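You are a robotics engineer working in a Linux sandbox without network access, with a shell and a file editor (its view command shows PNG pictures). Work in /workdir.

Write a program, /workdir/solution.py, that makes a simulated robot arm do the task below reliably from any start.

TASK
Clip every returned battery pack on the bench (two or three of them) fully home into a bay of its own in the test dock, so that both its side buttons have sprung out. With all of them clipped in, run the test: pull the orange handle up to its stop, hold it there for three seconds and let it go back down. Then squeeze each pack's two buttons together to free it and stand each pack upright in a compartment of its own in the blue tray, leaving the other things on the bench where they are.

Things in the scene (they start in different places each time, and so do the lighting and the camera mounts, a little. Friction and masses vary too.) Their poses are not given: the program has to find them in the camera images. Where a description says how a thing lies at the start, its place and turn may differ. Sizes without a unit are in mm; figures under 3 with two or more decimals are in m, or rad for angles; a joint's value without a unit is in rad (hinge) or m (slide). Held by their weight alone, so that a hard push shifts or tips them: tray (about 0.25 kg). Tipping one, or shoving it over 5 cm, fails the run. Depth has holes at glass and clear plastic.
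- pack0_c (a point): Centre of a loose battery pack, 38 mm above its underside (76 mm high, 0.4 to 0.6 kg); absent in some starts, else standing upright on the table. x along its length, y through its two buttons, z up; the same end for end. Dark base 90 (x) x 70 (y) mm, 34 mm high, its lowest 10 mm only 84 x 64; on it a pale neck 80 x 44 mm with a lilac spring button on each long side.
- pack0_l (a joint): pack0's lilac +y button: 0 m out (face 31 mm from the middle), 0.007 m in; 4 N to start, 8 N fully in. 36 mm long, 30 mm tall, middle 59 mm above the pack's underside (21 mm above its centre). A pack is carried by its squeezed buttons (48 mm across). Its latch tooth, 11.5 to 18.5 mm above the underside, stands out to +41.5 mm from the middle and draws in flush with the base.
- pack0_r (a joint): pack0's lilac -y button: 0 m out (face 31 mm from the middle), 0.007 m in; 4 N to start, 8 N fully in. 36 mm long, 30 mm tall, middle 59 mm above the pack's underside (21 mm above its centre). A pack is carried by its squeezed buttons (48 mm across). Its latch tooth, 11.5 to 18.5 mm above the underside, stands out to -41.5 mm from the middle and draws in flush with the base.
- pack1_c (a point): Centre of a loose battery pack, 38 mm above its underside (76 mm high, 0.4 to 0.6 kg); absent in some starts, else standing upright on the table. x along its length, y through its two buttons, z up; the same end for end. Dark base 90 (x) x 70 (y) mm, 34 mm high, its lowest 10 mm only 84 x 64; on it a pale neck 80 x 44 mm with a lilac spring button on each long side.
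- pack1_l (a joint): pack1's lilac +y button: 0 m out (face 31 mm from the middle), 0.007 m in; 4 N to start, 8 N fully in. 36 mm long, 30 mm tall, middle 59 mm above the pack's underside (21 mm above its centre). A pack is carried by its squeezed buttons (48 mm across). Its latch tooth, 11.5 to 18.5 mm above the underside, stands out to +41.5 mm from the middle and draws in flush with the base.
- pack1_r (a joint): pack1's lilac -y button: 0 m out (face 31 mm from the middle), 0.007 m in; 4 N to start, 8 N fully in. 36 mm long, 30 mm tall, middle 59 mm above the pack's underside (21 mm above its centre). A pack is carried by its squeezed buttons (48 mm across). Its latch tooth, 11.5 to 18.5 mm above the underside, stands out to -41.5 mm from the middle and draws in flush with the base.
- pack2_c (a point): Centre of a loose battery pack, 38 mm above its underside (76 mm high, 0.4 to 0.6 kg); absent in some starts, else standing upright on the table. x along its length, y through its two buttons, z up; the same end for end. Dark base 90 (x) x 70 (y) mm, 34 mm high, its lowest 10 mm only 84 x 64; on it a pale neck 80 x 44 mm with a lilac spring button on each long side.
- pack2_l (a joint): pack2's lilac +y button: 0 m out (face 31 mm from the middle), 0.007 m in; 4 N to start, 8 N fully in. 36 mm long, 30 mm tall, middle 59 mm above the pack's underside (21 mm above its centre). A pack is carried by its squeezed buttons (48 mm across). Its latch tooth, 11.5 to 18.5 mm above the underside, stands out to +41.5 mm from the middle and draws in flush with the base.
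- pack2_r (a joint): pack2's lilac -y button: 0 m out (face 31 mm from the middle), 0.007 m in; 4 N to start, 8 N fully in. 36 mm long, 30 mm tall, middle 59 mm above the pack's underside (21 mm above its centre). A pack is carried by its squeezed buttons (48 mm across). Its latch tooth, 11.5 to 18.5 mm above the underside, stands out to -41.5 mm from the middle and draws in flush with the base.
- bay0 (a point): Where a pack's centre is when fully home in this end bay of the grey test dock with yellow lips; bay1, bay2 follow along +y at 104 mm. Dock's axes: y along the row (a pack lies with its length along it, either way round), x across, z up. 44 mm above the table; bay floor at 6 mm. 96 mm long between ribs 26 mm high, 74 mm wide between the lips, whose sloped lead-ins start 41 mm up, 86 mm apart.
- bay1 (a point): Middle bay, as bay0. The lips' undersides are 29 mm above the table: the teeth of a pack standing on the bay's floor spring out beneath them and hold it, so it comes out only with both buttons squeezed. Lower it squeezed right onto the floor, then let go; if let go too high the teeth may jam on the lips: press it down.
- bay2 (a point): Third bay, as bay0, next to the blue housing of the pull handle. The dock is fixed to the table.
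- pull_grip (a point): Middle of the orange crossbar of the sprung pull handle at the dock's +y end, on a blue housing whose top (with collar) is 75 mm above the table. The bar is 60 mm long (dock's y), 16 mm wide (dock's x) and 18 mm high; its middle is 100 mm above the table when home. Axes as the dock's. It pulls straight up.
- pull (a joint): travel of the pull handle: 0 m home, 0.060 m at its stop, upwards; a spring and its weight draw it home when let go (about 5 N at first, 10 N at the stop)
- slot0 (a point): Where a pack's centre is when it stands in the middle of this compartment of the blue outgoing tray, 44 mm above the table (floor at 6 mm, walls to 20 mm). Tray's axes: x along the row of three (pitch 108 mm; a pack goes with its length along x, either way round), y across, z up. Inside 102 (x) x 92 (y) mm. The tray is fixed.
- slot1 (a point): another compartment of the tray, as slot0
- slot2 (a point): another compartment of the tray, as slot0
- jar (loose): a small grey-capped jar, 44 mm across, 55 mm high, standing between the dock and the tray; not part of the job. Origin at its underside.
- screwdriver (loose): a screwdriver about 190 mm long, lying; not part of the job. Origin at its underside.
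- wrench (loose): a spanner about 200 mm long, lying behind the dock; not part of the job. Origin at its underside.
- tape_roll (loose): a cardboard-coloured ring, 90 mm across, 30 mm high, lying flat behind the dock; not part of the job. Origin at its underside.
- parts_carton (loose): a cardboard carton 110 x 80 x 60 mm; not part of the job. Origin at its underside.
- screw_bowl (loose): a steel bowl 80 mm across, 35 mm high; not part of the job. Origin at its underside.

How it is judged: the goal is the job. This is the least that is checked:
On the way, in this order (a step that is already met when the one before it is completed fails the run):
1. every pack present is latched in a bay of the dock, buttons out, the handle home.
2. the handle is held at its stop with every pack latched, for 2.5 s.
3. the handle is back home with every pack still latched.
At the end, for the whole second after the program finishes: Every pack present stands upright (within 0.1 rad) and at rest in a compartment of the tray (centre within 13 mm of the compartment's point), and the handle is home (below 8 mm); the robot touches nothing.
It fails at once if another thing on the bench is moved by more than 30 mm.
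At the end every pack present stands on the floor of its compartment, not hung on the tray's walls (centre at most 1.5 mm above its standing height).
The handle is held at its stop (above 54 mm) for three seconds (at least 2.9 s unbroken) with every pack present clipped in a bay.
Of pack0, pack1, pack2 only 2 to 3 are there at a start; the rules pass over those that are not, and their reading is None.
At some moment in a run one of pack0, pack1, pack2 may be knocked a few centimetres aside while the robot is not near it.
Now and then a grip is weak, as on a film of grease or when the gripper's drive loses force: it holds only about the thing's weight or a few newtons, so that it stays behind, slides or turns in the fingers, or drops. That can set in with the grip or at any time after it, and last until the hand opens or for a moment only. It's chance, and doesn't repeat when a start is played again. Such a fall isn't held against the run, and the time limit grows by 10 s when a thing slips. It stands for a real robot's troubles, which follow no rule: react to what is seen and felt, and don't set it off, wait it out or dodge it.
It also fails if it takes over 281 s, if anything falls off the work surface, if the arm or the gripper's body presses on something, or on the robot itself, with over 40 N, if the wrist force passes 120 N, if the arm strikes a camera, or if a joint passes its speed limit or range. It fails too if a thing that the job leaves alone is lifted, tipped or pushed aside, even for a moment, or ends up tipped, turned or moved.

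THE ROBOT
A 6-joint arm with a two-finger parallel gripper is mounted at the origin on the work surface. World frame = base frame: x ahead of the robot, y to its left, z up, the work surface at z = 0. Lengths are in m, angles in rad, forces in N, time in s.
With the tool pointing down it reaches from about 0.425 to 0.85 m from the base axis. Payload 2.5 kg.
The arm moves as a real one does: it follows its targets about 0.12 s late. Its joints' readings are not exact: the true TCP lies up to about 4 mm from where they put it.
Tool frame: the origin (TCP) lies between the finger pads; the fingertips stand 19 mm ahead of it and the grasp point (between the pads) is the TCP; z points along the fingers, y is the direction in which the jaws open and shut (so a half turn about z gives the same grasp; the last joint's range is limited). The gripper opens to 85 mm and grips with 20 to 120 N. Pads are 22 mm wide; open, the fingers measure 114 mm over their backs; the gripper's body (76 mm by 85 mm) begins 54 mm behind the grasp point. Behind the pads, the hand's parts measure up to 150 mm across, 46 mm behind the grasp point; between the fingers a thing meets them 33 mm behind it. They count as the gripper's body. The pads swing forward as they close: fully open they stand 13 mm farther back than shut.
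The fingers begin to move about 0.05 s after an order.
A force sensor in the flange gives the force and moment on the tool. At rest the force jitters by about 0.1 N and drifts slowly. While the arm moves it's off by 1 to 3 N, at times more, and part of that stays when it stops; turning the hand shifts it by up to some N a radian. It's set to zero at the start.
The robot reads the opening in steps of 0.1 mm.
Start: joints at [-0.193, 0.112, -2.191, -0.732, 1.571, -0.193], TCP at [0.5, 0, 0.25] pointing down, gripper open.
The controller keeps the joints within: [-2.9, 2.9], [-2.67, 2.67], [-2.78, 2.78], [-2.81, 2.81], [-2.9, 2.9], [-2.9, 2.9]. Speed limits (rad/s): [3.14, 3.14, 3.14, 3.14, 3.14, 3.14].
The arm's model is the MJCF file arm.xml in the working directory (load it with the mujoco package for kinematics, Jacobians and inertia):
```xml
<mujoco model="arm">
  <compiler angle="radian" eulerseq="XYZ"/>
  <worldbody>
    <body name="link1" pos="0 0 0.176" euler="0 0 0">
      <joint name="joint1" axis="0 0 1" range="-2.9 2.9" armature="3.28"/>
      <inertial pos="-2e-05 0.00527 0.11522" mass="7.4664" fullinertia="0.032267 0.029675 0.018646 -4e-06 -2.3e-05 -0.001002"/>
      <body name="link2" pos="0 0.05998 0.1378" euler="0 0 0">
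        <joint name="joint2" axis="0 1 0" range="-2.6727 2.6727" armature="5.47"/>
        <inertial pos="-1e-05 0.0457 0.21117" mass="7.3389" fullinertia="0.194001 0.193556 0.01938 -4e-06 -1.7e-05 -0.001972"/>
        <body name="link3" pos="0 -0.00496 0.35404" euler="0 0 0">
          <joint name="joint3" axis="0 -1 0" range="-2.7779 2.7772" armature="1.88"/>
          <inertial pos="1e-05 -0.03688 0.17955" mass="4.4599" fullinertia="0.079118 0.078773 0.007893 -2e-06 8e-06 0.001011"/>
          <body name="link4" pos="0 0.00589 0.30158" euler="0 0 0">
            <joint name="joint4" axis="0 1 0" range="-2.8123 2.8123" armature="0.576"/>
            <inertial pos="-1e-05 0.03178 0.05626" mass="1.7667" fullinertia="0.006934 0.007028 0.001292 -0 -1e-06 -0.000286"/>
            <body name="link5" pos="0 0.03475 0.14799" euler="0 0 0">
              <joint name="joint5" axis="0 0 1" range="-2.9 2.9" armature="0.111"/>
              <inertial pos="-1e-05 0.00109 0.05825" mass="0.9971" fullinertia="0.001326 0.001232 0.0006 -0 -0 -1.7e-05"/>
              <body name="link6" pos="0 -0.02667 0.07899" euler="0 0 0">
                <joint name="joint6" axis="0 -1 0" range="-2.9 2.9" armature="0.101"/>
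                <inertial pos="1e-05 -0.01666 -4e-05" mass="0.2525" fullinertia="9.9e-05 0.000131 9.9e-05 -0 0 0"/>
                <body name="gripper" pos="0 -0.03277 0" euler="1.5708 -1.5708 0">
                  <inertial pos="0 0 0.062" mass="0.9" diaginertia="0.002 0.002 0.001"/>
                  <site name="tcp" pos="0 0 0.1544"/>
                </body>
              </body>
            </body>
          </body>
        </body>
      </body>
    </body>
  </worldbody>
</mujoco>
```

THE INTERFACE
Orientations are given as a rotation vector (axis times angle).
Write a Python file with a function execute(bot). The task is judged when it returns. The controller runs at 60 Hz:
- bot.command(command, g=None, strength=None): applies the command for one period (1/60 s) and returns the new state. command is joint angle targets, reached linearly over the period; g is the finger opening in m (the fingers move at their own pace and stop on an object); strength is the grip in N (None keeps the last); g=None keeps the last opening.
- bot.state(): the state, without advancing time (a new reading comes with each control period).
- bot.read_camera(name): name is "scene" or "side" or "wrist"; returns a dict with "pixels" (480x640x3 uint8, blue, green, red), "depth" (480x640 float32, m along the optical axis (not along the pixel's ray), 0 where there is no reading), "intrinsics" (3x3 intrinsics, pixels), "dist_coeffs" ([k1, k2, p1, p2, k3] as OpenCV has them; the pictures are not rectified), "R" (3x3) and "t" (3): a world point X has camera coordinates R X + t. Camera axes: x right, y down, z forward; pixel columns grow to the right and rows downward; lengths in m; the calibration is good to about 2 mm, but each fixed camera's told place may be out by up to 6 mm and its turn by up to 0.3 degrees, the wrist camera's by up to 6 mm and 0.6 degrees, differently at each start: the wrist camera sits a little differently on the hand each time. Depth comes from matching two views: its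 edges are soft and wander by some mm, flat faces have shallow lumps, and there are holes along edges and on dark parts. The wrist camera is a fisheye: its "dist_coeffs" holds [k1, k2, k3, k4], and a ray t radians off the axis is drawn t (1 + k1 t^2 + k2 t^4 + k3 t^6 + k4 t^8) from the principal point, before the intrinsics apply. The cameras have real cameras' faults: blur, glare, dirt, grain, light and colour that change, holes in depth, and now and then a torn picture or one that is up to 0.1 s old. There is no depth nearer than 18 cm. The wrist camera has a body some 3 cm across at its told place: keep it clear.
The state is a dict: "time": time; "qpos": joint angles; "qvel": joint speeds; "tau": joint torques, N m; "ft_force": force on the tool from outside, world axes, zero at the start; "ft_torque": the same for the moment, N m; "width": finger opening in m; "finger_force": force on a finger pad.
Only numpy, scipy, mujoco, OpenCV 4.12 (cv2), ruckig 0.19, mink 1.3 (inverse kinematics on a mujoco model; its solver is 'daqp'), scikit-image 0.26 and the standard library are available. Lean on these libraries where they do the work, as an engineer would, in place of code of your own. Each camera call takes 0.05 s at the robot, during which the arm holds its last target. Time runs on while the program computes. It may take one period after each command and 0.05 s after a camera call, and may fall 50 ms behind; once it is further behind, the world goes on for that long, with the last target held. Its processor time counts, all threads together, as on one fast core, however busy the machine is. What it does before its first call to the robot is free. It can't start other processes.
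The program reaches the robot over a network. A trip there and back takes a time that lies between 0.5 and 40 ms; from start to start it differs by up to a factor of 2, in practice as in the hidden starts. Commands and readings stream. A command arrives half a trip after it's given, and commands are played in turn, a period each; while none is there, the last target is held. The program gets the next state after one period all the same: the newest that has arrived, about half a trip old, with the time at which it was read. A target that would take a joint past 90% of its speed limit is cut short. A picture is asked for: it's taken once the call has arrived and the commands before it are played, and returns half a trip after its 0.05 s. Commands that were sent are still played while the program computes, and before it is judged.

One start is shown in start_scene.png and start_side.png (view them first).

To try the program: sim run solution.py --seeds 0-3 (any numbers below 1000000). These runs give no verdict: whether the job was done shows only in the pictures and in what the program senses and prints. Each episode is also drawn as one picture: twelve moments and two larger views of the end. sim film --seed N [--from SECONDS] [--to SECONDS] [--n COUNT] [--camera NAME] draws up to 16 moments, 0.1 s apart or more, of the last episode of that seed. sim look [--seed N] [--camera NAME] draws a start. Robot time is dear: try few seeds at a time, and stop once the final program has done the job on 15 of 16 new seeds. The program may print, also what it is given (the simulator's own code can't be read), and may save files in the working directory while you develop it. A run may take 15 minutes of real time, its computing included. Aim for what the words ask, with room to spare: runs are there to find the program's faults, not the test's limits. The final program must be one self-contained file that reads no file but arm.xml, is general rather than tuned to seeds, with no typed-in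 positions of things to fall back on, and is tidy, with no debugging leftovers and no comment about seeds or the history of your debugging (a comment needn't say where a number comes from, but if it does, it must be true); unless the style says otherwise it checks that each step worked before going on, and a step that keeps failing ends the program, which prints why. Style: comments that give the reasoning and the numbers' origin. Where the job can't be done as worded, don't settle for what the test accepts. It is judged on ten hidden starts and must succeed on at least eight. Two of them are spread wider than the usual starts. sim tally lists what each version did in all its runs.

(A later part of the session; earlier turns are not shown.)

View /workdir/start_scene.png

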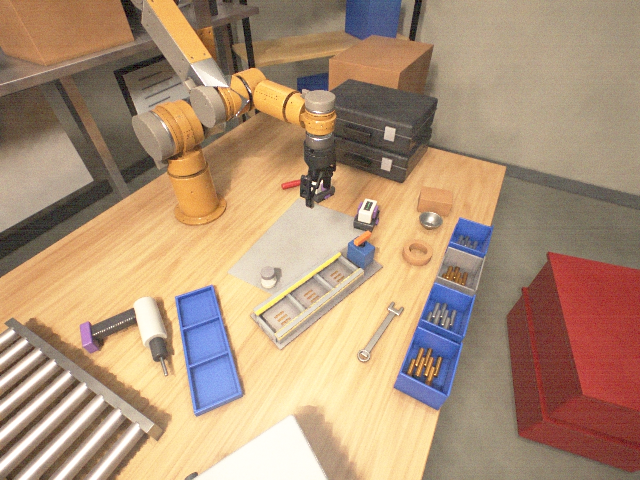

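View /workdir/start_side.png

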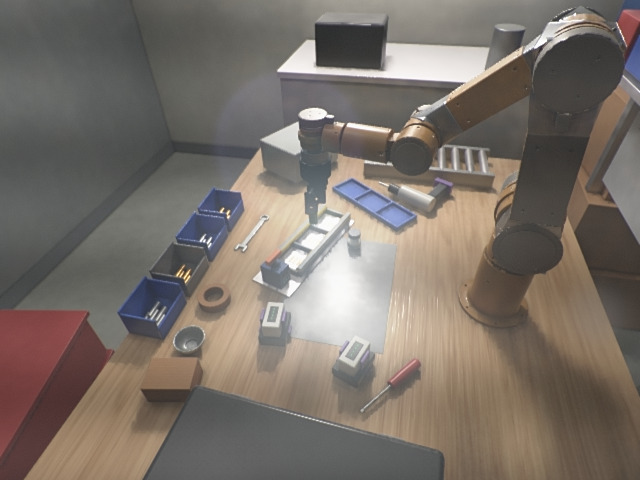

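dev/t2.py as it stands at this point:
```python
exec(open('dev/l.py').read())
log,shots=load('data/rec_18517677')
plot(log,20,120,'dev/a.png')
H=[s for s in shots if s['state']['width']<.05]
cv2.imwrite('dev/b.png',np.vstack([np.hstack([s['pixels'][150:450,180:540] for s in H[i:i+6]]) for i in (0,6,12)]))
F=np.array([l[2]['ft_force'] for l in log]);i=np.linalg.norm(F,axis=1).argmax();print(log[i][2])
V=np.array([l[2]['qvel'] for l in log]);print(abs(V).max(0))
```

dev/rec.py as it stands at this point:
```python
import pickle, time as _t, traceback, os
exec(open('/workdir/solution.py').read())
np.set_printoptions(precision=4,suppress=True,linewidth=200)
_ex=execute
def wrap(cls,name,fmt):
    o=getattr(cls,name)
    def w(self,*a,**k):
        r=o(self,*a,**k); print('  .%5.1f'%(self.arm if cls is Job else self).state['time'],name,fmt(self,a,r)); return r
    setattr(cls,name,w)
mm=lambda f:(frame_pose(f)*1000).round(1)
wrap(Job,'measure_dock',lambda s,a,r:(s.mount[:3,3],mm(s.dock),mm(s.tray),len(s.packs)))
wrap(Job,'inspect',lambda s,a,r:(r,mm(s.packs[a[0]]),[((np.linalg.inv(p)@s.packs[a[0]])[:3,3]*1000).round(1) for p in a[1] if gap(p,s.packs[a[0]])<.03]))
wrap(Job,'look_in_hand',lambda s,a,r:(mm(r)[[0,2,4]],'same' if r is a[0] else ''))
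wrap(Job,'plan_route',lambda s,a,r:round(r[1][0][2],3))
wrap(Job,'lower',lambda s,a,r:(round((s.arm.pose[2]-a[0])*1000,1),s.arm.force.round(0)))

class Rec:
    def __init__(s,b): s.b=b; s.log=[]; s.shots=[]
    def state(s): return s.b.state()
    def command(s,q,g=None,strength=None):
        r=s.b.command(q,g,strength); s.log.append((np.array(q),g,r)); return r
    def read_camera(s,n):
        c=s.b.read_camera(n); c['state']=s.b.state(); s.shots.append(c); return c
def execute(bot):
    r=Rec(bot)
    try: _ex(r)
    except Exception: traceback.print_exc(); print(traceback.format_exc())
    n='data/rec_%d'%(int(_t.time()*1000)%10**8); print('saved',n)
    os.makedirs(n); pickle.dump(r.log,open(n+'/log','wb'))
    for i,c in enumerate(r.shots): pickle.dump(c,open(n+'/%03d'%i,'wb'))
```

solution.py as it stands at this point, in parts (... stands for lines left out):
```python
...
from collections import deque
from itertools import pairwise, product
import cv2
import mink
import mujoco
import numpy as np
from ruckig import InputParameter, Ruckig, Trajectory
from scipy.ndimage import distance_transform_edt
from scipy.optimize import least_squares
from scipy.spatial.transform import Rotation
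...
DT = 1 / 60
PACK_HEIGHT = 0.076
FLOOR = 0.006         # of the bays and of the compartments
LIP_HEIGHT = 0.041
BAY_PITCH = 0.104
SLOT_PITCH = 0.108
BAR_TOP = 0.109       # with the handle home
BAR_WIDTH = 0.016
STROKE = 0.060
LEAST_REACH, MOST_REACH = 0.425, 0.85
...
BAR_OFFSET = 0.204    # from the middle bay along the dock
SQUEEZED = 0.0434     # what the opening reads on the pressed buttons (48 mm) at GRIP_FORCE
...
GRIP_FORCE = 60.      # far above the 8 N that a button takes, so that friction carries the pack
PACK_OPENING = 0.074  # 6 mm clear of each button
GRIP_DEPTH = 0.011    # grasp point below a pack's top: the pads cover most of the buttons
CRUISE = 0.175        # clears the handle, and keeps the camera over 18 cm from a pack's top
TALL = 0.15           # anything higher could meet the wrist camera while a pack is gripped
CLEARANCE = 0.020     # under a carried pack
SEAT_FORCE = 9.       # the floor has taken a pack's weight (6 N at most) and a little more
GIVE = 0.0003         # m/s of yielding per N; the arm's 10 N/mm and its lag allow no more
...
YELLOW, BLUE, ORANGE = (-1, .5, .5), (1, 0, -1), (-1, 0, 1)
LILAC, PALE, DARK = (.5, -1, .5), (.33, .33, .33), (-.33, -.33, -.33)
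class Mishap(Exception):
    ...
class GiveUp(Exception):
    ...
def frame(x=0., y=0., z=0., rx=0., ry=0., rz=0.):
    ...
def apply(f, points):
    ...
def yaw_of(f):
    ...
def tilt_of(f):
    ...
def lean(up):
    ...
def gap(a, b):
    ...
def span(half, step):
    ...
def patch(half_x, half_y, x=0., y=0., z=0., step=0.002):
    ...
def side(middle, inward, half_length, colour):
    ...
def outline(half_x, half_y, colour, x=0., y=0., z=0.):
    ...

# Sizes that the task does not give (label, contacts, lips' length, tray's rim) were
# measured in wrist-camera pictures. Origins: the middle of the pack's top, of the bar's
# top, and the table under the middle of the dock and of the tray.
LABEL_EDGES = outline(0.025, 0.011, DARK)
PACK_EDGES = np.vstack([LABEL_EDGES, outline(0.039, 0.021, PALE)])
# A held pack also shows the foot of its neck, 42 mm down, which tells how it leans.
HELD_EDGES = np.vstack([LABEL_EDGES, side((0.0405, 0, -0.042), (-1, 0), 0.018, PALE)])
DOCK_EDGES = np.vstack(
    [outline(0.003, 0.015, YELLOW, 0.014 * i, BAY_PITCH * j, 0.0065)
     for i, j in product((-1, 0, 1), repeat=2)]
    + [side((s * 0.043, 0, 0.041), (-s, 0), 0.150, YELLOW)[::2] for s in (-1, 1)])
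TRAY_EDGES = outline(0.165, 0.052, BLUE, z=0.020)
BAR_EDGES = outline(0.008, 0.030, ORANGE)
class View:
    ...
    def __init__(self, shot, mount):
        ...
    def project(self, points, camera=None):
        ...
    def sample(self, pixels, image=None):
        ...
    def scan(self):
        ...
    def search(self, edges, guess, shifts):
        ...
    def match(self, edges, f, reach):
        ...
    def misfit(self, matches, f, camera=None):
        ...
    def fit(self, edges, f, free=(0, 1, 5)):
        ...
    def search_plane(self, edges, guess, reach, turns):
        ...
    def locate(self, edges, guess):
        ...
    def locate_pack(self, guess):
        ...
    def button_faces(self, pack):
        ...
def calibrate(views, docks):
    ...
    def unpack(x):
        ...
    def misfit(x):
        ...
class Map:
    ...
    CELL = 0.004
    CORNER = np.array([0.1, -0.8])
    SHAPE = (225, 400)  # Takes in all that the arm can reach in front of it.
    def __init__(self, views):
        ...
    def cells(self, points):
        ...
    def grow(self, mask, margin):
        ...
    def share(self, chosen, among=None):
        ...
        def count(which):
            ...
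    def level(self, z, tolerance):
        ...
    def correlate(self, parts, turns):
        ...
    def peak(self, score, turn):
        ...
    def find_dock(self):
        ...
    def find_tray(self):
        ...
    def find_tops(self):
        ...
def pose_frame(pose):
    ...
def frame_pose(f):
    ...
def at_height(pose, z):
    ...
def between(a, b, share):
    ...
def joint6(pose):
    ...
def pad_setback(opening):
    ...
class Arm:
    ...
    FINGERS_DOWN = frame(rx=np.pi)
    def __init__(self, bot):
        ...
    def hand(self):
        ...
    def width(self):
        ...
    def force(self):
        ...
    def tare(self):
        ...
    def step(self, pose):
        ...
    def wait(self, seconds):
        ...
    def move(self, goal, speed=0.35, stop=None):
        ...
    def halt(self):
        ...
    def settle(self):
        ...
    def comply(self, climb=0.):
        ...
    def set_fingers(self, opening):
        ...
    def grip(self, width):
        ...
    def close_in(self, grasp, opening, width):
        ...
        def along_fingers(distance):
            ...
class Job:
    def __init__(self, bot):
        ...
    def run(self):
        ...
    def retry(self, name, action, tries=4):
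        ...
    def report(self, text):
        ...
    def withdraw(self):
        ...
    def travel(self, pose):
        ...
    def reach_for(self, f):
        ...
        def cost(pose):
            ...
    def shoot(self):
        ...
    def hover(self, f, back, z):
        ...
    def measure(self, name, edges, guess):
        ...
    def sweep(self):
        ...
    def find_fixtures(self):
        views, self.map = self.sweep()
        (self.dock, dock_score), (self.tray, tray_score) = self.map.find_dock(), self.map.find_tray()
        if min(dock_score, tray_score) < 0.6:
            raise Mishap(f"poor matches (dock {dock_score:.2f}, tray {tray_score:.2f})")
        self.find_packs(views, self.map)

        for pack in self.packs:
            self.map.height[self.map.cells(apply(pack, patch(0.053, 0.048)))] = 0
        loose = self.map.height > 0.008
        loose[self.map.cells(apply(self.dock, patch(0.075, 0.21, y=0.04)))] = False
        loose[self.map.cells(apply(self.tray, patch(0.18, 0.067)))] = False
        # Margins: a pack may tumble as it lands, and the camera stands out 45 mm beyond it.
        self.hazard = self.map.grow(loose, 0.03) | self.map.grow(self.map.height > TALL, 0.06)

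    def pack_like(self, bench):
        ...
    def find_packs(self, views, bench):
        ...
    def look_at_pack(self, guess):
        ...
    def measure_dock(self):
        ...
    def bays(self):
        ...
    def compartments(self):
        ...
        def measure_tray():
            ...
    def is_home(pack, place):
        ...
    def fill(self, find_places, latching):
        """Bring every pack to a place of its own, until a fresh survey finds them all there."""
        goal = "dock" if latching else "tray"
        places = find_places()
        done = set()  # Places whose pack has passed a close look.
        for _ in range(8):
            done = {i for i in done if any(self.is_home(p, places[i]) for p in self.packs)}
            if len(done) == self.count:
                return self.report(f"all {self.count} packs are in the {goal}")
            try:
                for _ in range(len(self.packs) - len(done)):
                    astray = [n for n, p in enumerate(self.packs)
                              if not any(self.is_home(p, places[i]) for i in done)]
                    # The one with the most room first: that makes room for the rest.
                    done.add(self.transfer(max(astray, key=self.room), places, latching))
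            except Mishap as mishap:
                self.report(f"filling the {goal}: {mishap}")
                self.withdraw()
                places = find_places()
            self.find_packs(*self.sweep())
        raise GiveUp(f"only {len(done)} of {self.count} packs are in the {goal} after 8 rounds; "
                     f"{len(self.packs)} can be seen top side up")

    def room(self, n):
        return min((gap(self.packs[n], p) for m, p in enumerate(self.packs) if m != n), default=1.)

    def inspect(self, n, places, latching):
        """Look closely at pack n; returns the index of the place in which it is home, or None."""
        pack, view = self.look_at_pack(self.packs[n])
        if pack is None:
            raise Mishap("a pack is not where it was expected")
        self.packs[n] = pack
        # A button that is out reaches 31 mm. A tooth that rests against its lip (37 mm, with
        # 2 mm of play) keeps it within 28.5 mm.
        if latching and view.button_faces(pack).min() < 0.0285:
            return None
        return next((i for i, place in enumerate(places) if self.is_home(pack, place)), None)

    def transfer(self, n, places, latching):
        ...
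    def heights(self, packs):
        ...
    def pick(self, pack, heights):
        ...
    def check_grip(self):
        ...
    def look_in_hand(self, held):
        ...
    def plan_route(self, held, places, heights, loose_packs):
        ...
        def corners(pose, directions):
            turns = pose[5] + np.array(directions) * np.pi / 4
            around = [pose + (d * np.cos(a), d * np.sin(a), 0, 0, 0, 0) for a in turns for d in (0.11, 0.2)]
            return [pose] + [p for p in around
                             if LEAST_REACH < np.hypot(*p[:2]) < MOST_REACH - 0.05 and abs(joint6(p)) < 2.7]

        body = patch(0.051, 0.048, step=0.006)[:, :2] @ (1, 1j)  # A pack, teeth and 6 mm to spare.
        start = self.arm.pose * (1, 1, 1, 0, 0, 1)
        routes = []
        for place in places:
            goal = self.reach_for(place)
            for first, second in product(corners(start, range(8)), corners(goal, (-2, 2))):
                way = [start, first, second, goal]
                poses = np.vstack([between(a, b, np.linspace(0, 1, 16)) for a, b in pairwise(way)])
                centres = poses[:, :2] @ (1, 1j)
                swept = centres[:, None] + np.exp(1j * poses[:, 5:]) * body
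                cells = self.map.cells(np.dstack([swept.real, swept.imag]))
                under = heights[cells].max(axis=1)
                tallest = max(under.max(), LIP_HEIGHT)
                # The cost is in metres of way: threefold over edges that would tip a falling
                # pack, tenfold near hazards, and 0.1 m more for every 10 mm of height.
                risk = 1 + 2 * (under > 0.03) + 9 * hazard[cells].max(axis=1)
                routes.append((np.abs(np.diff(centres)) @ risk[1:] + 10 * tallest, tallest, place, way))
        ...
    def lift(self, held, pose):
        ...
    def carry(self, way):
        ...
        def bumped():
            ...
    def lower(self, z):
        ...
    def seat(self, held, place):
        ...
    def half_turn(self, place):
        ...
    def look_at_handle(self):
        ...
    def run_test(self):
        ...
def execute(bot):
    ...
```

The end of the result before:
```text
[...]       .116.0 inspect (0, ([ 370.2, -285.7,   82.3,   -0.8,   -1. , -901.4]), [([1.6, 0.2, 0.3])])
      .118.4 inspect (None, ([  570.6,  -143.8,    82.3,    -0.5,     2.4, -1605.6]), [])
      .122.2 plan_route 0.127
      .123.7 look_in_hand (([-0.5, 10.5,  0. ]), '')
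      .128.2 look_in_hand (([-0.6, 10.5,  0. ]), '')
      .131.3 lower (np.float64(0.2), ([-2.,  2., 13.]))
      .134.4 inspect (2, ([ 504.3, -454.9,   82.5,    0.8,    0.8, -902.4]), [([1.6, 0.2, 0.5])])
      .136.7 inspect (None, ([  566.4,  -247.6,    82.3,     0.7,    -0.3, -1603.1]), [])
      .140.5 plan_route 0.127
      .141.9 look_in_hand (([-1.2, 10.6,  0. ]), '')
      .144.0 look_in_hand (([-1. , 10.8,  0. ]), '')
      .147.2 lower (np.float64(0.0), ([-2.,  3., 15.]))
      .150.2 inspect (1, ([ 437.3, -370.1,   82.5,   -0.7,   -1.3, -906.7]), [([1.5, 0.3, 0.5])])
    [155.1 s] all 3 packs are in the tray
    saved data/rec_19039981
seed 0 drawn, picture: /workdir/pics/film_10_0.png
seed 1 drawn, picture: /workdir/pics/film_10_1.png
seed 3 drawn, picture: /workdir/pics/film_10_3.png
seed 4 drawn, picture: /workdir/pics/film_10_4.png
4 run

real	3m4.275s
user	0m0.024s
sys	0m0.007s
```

```bash
cd /workdir; sed -i 's/side((0.0405, 0, -0.042)/side((0.039, 0, -0.042)/' solution.py; cat > dev/t5.py <<'E'
exec(open('dev/l.py').read())
import time
class A: pass
ims=[]
for n,seq in [('data/rec_19038156',[(.54,-.13),(.418,.36),(.5,.27)]),('data/rec_19039981',[(.425,.02),(.478,.327),(.543,.197)]),('data/rec_18517677',[(.51,0),(.55,.33),(.48,.2)])]:
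    log,shots=load(n); j=Job.__new__(Job); j.arm=A(); j.count=2
    vs=[View(s,np.eye(4)).scan() for s in shots[:3]]; j.sweep=lambda:(vs,Map(vs)); j.find_fixtures()
    j.dock=vs[1].locate(DOCK_EDGES,j.dock)[0]; places=j.bays()
    for xy in seq:
        k=min(range(len(j.packs)),key=lambda i:gap(j.packs[i],frame(*xy))); others=j.packs[:k]+j.packs[k+1:]
        j.arm.pose=frame_pose(j.packs[k]); j.arm.pose=j.reach_for(j.packs[k]@frame(z=-.011)); H=j.heights(others)
        free=[p for p in places if all(gap(p,o)>.075 for o in others)]
        t=time.time();place,way=j.plan_route(frame(z=.011),free,H,[p for p in others if p[2,3]<.079]);print(way[0][2],time.time()-t)
        im=cv2.applyColorMap(np.clip(H/.12*255,0,255).astype('u1'),cv2.COLORMAP_TURBO); im[j.hazard]=im[j.hazard]//2+60
        for a,b in pairwise(way):
            for p in between(a,b,np.linspace(0,1,5)):
                c=apply(pose_frame(p),np.array([[.045,.04,0],[.045,-.04,0],[-.045,-.04,0],[-.045,.04,0]])); cv2.polylines(im,[np.array(j.map.cells(c)).T[:,::-1].astype('i4')],True,(255,255,255))
        ims.append(cv2.resize(im[30:190,70:340][::-1,::-1],None,fx=2.3,fy=2.3,interpolation=0)); j.packs[k]=place
cv2.imwrite('dev/a.png',np.vstack([np.hstack(ims[i:i+3]) for i in (0,3,6)]))
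E
python dev/t5.py
```

View /workdir/dev/a.png

```text
0.126901548743248 0.08768653869628906
0.19426652455329893 0.06461453437805176
0.19426652455329893 0.030399084091186523
0.12655134910345078 0.04787850379943848
0.19467171692848204 0.04980039596557617
0.19467320704460142 0.023181438446044922
0.12625467443466187 0.06579136848449707
0.12635764890909196 0.0478055477142334
0.16699999237060545 0.02075481414794922
```

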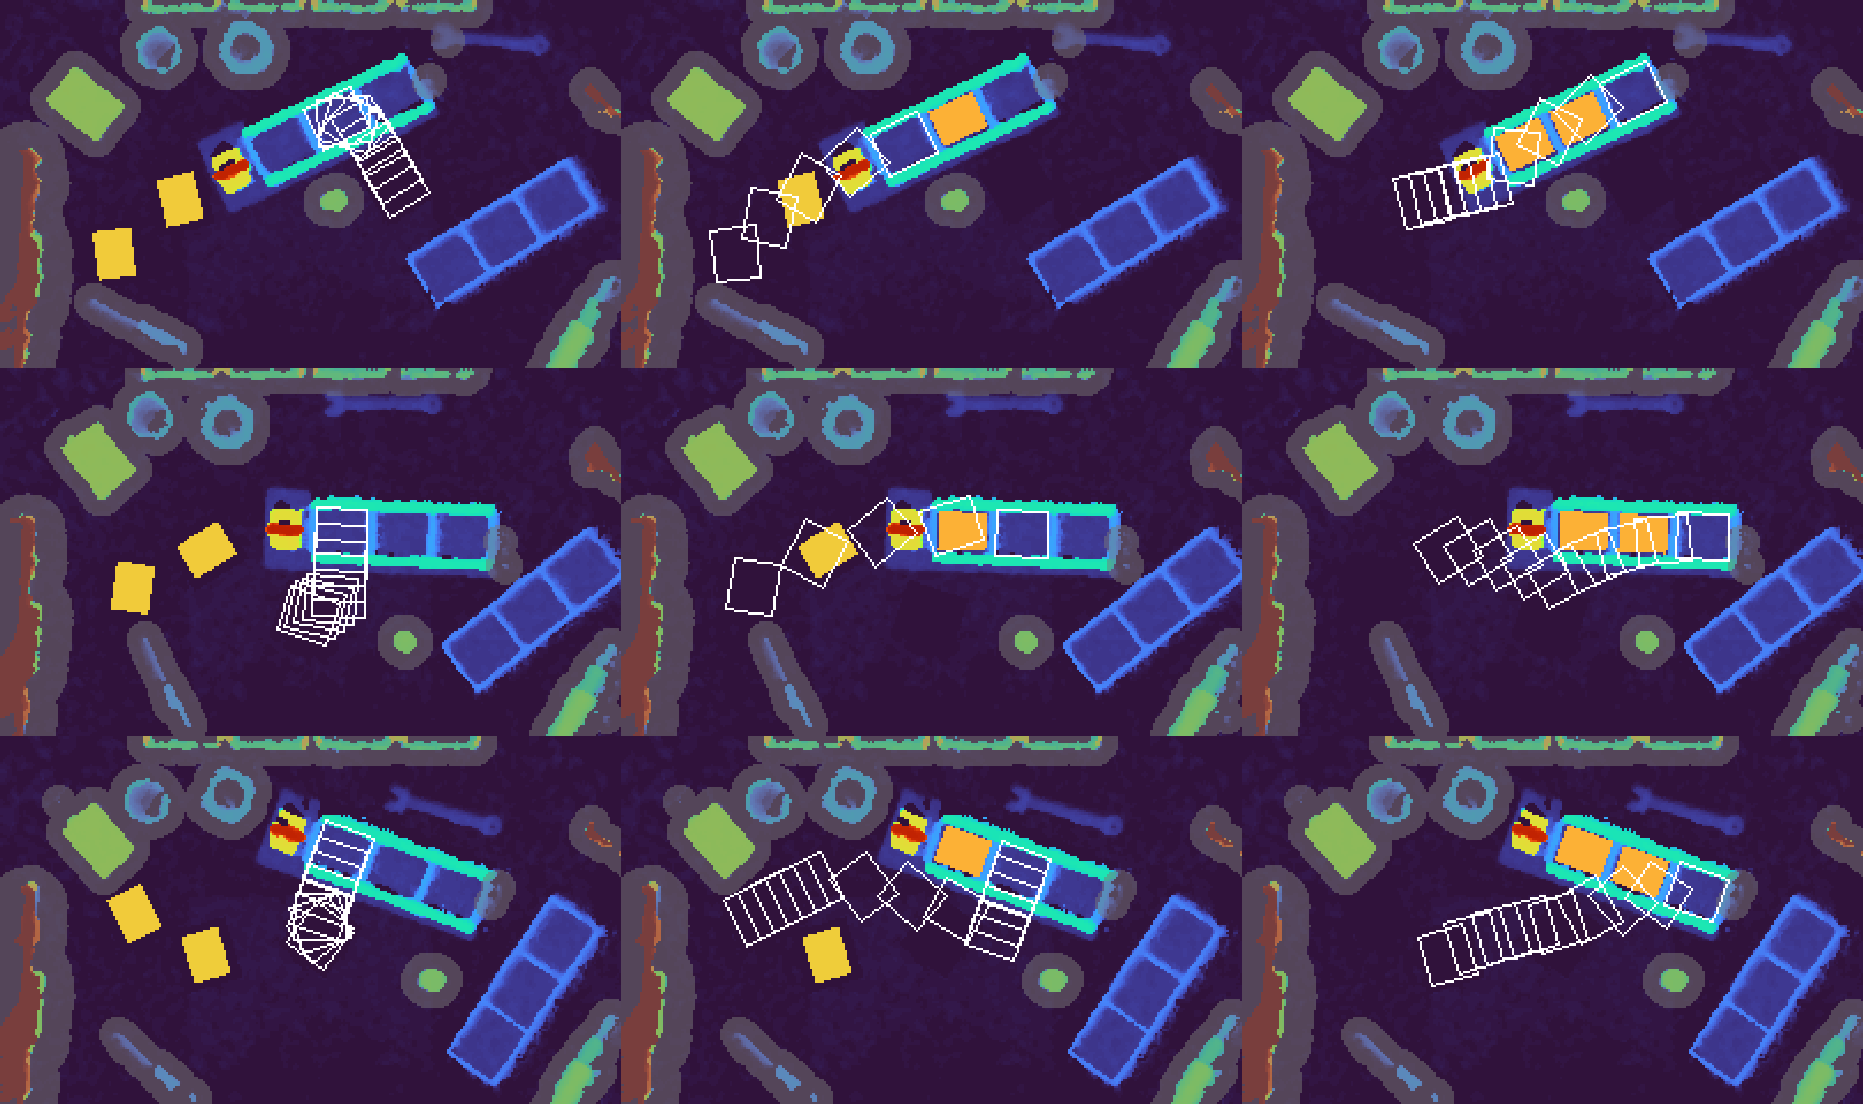

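```bash
cd /workdir; python - <<'E'
exec(open('dev/ed.py').read())
rep('''                # The cost is in metres of way: threefold over edges that would tip a falling
                # pack, tenfold near hazards, and 0.1 m more for every 10 mm of height.
                risk = 1 + 2 * (under > 0.03) + 9 * hazard[cells].max(axis=1)
''','''                # The cost is in metres of way, weighted by how badly a fall there would end:
                # leaning on a lip, close to something loose, or tumbling off something tall.
                # Every 10 mm of height adds 0.1 m.
                risk = 1 + 2 * (under > 0.03) + 4 * hazard[cells].max(axis=1) + 15 * (under > 0.05)
''')
rep("self.map.grow(loose, 0.03)","self.map.grow(loose, 0.02)")
rep('''                    # The one with the most room first: that makes room for the rest.
                    done.add(self.transfer(max(astray, key=self.room), places, latching))
''','''                    # The nearest first: that clears the way for the rest.
                    nearest = min(astray, key=lambda n: gap(self.packs[n], places[1]))
                    done.add(self.transfer(nearest, places, latching))
''')
block("    def room(","    def inspect(","")
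save()
s=open('dev/rec.py').read()
s=s.replace("def execute(bot):",'''rng=np.random.default_rng()
oc=Job.carry; drop={'at':None,'n':0}
def carry(self,way):
    drop['n']+=1
    if drop['n']%2==1: drop['at']=self.arm.state['time']+rng.uniform(.3,3.5)
    return oc(self,way)
Job.carry=carry
ocm=Rec.command
def command(s,q,g=None,strength=None):
    t=s.b.state()['time']
    if drop['at'] and t>drop['at']:
        if t<drop['at']+.3 and g==0:
            if not drop.get('said'): print('FORCED DROP',round(t,1)); drop['said']=1
            g=.066
        else: drop['at']=None; drop['said']=0
    return ocm(s,q,g,strength)
Rec.command=command
def execute(bot):''')
open('dev/drop.py','w').write(s)
E
python dev/t5.py; time sim run dev/drop.py --seeds 5-8 | sed 's/array//g' | grep -v -e plan_route -e 'lower ('
```

```text
0.126901548743248 0.0695040225982666
0.16133460068702696 0.04252219200134277
0.13384197318553925 0.020074129104614258
0.12655134910345078 0.04404306411743164
0.12653030866384507 0.04534125328063965
0.12678786778450013 0.021494388580322266
0.12625467443466187 0.06415414810180664
0.12635764890909196 0.04287290573120117
0.14020837509632111 0.017809152603149414
seed 5: ran (200.12 s, 12.78 s of it while the program computed)
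  peaks (forces smoothed over 0.04 s; joint_speed as a share of its limit): {'wrist_N': 31.55, 'joint_speed': 0.83}
  printed:
      . 17.4 measure_dock (([-0.0012,  0.0031,  0.002 ]), ([613. ,  82.4,   0. ,   0. ,   0. , 162.8]), ([ 488. , -380. ,    0. ,    0. ,    0. , -942.5]), 2)
      . 19.6 inspect (None, ([  381.1,   257. ,    75.7,     2.2,     1.6, -1055.5]), [])
      . 24.9 look_in_hand (([0.3, 9.5, 0. ]), '')
    FORCED DROP 26.8
    [ 27.4 s] filling the dock: the pack slipped out of the fingers
      . 40.7 inspect (None, ([  617.9,   189. ,    83.9,  -108.7,   677.6, -1405.6]), [([  0.4, -22.1,   1.9])])
      . 46.2 look_in_hand (([ 0.1, -2.4,  0. ]), '')
      . 48.4 look_in_hand (([ 0.3, -1.8,  0. ]), '')
      . 54.3 inspect (2, ([ 595.9,  185.5,   81.7,    2.8,   -3.8, 1726.4]), [([ 0.5,  0.1, -0.3])])
      . 56.9 inspect (None, ([448.6, 402.1,  75.9,  -1.4,  -0.9, 209.9]), [])
      . 62.2 look_in_hand (([-1.5, 10. ,  0. ]), '')
    FORCED DROP 63.6
    [ 64.2 s] filling the dock: the pack slipped out of the fingers
      . 73.7 inspect (None, ([469.6, 261.2,  75.6,   5.5,   1.6, 198.3]), [])
      . 79.1 look_in_hand (([-1.3,  9.8,  0. ]), '')
      . 83.4 look_in_hand (([-1.4,  9.5,  0. ]), '')
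      . 89.7 inspect (1, ([ 613.4,   82.8,   81.6,    1.5,    2.4, 1735.6]), [([ 0.4, -0.4, -0.4])])
    [ 95.1 s] all 2 packs are in the dock
    [108.6 s] the handle was held at its stop (60 mm) for 3.3 s
      .119.4 inspect (None, ([  612.9,    83.5,    81.5,    -1.3,    -1.3, -1410.4]), [])
      .124.8 look_in_hand (([-0.1, 11.2,  0. ]), '')
    FORCED DROP 125.4
    [126.1 s] filling the tray: the pack slipped out of the fingers
      .138.0 inspect (None, ([ 616.5,   22.1,  108.2,   32.9, -202.2,  129.3]), [])
      .143.0 look_in_hand (([-1.2, 10.9,  0. ]), '')
      .146.8 look_in_hand (([-1.3, 10.5,  0. ]), '')
      .153.1 inspect (0, ([ 423.3, -289.5,   81.8,   -0.5,    0.1, -961.9]), [([ 1.4, -0.2, -0.2])])
      .156.2 inspect (None, ([  596. ,   185.2,    81.6,     0.7,    -2.7, -1417.8]), [])
      .161.4 look_in_hand (([-0.2, 10.8,  0. ]), '')
    FORCED DROP 163.5
    [164.1 s] filling the tray: the pack slipped out of the fingers
      .176.1 inspect (None, ([  524.2,   -33.1,    75.5,    -1.4,    -2.5, -1431.5]), [])
      .181.4 look_in_hand (([ 0.9, 10.1,  0. ]), '')
      .186.6 look_in_hand (([ 0.9, 10. ,  0. ]), '')
      .192.9 inspect (1, ([ 484.4, -376.9,   81.8,    1.8,   -0.6, -963.8]), [([ 0.6, -0.3, -0.2])])
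    [197.8 s] all 2 packs are in the tray
    saved data/rec_19341005
seed 6: ran (287.36 s, 16.33 s of it while the program computed)
  peaks (forces smoothed over 0.04 s; joint_speed as a share of its limit): {'wrist_N': 31.74, 'joint_speed': 0.73}
  printed:
      . 17.0 measure_dock (([-0.0027, -0.0025,  0.0056]), ([666.7, -65.3,   0. ,   0. ,   0. , 115.1]), ([ 508. , -340. ,    0. ,    0. ,    0. , -942.5]), 3)
      . 19.4 inspect (None, ([518.7, -17.3,  76. ,   3.4,  -0.1, 209. ]), [])
      . 24.8 look_in_hand (([-0.8, 11.8,  0. ]), '')
    FORCED DROP 26.3
    [ 26.9 s] filling the dock: the pack slipped out of the fingers
      . 40.4 inspect (None, ([  667.4,    26.3,    97.2,   -63.8,   524.3, -2194.3]), [([-13.1, -11.2,  15.2])])
      . 45.7 look_in_hand (([ 0.5, 10.7,  0. ]), '')
      . 48.4 look_in_hand (([ 0.5, 10.6,  0. ]), '')
      . 54.4 inspect (2, ([ 655.5,   38.5,   82.2,   -0.3,   -2.7, 1687.3]), [([ 0.3, -0.8,  0.2])])
      . 56.8 inspect (None, ([ 470.4,  212.9,   76.2,    1.6,   -4.1, -951.8]), [])
      . 62.2 look_in_hand (([-0.2, 11.6,  0. ]), '')
    FORCED DROP 63.6
    [ 64.2 s] filling the dock: the pack slipped out of the fingers
      . 74.1 inspect (None, ([ 450.9,   74.3,   76. ,    1.2,    1. , -893.2]), [])
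      . 79.5 look_in_hand (([-0.9, 11.1,  0. ]), '')
      . 82.8 look_in_hand (([-0.9, 11.2,  0. ]), '')
      . 88.8 inspect (1, ([ 667.1,  -65.1,   82.2,   -1.2,   -1.2, 1690.3]), [([ 0.1, -0.4,  0.2])])
      . 91.8 inspect (None, ([ 366.3,  316.8,   76.4,    4.7,    0.4, -591.7]), [])
      . 97.2 look_in_hand (([-0. , 11.3,  0. ]), '')
    FORCED DROP 98.1
    [ 98.7 s] filling the dock: the pack slipped out of the fingers
      .108.4 inspect (None, ([372.4, 185.6,  76.1,   0.5,   1.5,  36.5]), [])
      .113.8 look_in_hand (([-0.9,  2.9,  0. ]), '')
    [116.4 s] filling the dock: the pack slid in the fingers
      .126.1 inspect (None, ([372.9, 185.8,  76.2,  -2.2,   2.1,  36.1]), [])
      .131.4 look_in_hand (([-1.2, 11.3,  0. ]), '')
      .135.2 look_in_hand (([-1.5, 10.6,  0. ]), '')
      .141.2 inspect (0, ([ 679.1, -168.9,   82.3,   -0.6,    0.6, 1688.2]), [([-0.3, -0.5,  0.3])])
    [146.7 s] all 3 packs are in the dock
    [159.7 s] the handle was held at its stop (60 mm) for 3.3 s
      .169.5 inspect (None, ([  678.6,  -169.1,    82.3,    -1.9,     1.5, -1455.4]), [])
      .174.8 look_in_hand (([ 1.2, 12.1,  0. ]), '')
    FORCED DROP 175.2
    [175.8 s] filling the tray: the pack slipped out of the fingers
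      .188.1 inspect (None, ([  659.4,  -170.7,    88.4,    33.4,  -312.2, -1449.2]), [])
      .193.4 look_in_hand (([ 1.4, 12.1,  0. ]), '')
      .198.2 look_in_hand (([ 1.6, 12.6,  0. ]), '')
      .204.2 inspect (0, ([ 446. , -253.7,   82.3,   -0.5,   -0.4, -940.3]), [([0.4, 0.5, 0.3])])
      .206.7 inspect (None, ([  667.1,   -65.1,    82.2,    -0.1,    -3.1, -1446.8]), [])
      .212.0 look_in_hand (([-0.2, 11.9,  0. ]), '')
    FORCED DROP 213.7
    [214.3 s] filling the tray: the pack slipped out of the fingers
      .226.9 inspect (None, ([  562.7,  -231.1,    76.2,    -2.7,    -1.7, -1353.5]), [])
      .232.2 look_in_hand (([ 1.3, 11.7,  0. ]), '')
      .236.5 look_in_hand (([ 1.3, 11.8,  0. ]), '')
      .242.5 inspect (1, ([ 510.1, -340.2,   82.4,   -0.6,    1. , -933.8]), [([-0.2,  0.2,  0.4])])
      .245.3 inspect (None, ([  655.4,    38.4,    82.2,    -0.4,    -3.5, -1456.9]), [])
      .250.6 look_in_hand (([ 0., 12.,  0.]), '')
    FORCED DROP 252.5
    [253.2 s] filling the tray: the pack slipped out of the fingers
      .266.0 inspect (None, ([ 686.8, -307. ,   76.5,    1.9,   -1.9, -994.1]), [])
      .271.4 look_in_hand (([-0.9, 12. ,  0. ]), '')
      .273.7 look_in_hand (([-1. , 12.1,  0. ]), '')
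      .279.8 inspect (2, ([ 574.7, -427.9,   82.5,    0.3,   -0.9, -928.9]), [([0.7, 0.1, 0.5])])
    [284.9 s] all 3 packs are in the tray
    saved data/rec_19428208
seed 7: stopped at 281.01 s: out of time (281.01 s, 25.46 s of it while the program computed)
  peaks (forces smoothed over 0.04 s; joint_speed as a share of its limit): {'wrist_N': 31.77, 'joint_speed': 0.77}
  printed:
      . 17.1 measure_dock (([ 0.0022, -0.0008,  0.0035]), ([602.7,  98.6,   0. ,   0. ,   0. , 206. ]), ([ 420. , -364. ,    0. ,    0. ,    0. , -837.8]), 3)
      . 19.0 inspect (None, ([  455.5,    81.2,    75.8,     3.1,    -0.3, -1028.2]), [])
      . 24.4 look_in_hand (([ 1.2, 10.9,  0. ]), '')
    FORCED DROP 25.7
    [ 26.3 s] filling the dock: the pack slipped out of the fingers
      . 36.0 inspect (None, ([ 478.5,   90.8,   75.9,   -0.4,   -2.7, 1408.5]), [])
      . 41.4 look_in_hand (([ 0.3, 10.9,  0. ]), '')
      . 43.8 look_in_hand (([ 0.3, 10.9,  0. ]), '')
      . 49.7 inspect (1, ([ 603. ,   99. ,   82. ,    0.1,   -1.9, 1781. ]), [([ 0.4, -0.4,  0. ])])
      . 52.2 inspect (None, ([  475.8,  -149.9,    76. ,    -3.2,    -0.2, -1105.6]), [])
      . 57.5 look_in_hand (([-1.3, 10.6,  0. ]), '')
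    FORCED DROP 57.9
    [ 58.5 s] filling the dock: the pack slipped out of the fingers
      . 67.9 inspect (None, ([  460. ,  -161.3,    76. ,    -2.1,    -1. , -1087.5]), [])
      . 73.4 look_in_hand (([-1.4, 10.7,  0. ]), '')
      . 76.1 look_in_hand (([-1.4, 10.6,  0. ]), '')
      . 82.3 inspect (0, ([ 624.4,   -3.7,   82. ,   -0.8,   -3.5, 1784. ]), [([-0.5, -0.3,  0. ])])
      . 85.2 inspect (None, ([ 423.9,  390.4,   76.3,    0.8,    0.2, -837.1]), [])
      . 90.5 look_in_hand (([-0.2, 10.8,  0. ]), '')
    FORCED DROP 93.9
      . 94.8 look_in_hand (([-0.2, 10.8,  0. ]), 'same')
    [ 95.5 s] filling the dock: the pack slipped out of the fingers
      .105.9 inspect (2, ([  580.8,   201.2,    82.1,     1.6,     0.2, -1386.1]), [([0.9, 0.5, 0.1])])
    [111.4 s] all 3 packs are in the dock
    [124.9 s] the handle was held at its stop (60 mm) for 3.3 s
      .135.5 inspect (None, ([  624.4,    -3.4,    82. ,    -0.6,    -0.7, -1365.1]), [])
      .140.8 look_in_hand (([-0.2, 11.2,  0. ]), '')
      .144.6 look_in_hand (([-0.2, 11.2,  0. ]), '')
      .150.5 inspect (0, ([ 353.8, -284.9,   82.2,   -4. ,    0.6, -853.3]), [([ 1.3, -0.2,  0.2])])
      .153.5 inspect (None, ([  603.1,    99.2,    82. ,    -0.1,    -4.3, -1355.1]), [])
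      .158.7 look_in_hand (([-0.2, 11.2,  0. ]), '')
    FORCED DROP 160.2
    [160.8 s] filling the tray: the pack slipped out of the fingers
      .172.8 inspect (None, ([ 476.9,  -74.5,   75.9,    1.6,   -0.5, 1405.8]), [])
      .178.2 look_in_hand (([ 0.7, 11. ,  0. ]), '')
      .182.1 look_in_hand (([ 0.8, 11.2,  0. ]), '')
      .188.1 inspect (1, ([ 423.4, -366.1,   82.3,   -1.4,    0.8, -859.2]), [([ 0.3, -0.2,  0.3])])
      .191.5 inspect (None, ([  580.7,   201.1,    82.1,     0.2,    -2. , -1385.5]), [])
      .196.8 look_in_hand (([-0.2, 10.9,  0. ]), '')
    FORCED DROP 197.6
    [198.3 s] filling the tray: the pack slipped out of the fingers
seed 8: ran (168.42 s, 23.58 s of it while the program computed)
  peaks (forces smoothed over 0.04 s; joint_speed as a share of its limit): {'wrist_N': 24.06, 'joint_speed': 0.72}
  printed:
      . 17.1 measure_dock (([ 0.0027, -0.0029,  0.0028]), ([676. , -35.1,   0. ,   0. ,   0. ,  53.2]), ([ 432. , -360. ,    0. ,    0. ,    0. , -942.5]), 3)
      . 19.1 inspect (None, ([ 496.8,   46.4,   75.6,   -2.3,   -0.9, 1078. ]), [])
      . 24.5 look_in_hand (([-0. , 11.6,  0. ]), '')
    FORCED DROP 26.0
    [ 26.6 s] filling the dock: the pack slipped out of the fingers
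      . 41.7 inspect (None, ([ 569.1,  317.3,   76. ,    3.3,    0.3, 1159.5]), [])
      . 47.1 look_in_hand (([ 1.1, 11.9,  0. ]), '')
      . 50.7 look_in_hand (([ 1.2, 11.9,  0. ]), '')
      . 56.7 inspect (2, ([ 670.4,   69.7,   81.8,    1.6,   -3.8, 1614. ]), [([ 0.9,  0.1, -0.2])])
      . 59.2 inspect (None, ([  448.8,   286.8,    75.9,     5. ,     1. , -1515.3]), [])
      . 65.0 look_in_hand (([ 0., 11.,  0.]), 'same')
    [ 65.6 s] filling the dock: the pack slipped out of the fingers
    [ 79.2 s] filling the dock: a pack is not where it was expected
    [ 91.4 s] filling the dock: a pack is not where it was expected
      .106.1 inspect (None, ([  437.9,   301.9,    75.9,     3.4,     2.3, -1512.6]), [])
      .111.5 look_in_hand (([ 0.8, 11.4,  0. ]), '')
      .115.1 look_in_hand (([ 0.8, 11.4,  0. ]), '')
      .121.0 inspect (1, ([ 676. ,  -34.3,   81.8,    0.9,    0.9, 1621. ]), [([ 0.8, -0.1, -0.2])])
    Stopped: only 2 of 3 packs are in the dock after 8 rounds; 2 can be seen top side up.
    saved data/rec_19350745
seed 5 drawn, picture: /workdir/pics/film_14_5.png
seed 6 drawn, picture: /workdir/pics/film_14_6.png
seed 7 drawn, picture: /workdir/pics/film_14_7.png
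seed 8 drawn, picture: /workdir/pics/film_14_8.png
4 run

real	5m24.875s
user	0m0.028s
sys	0m0.004s
```

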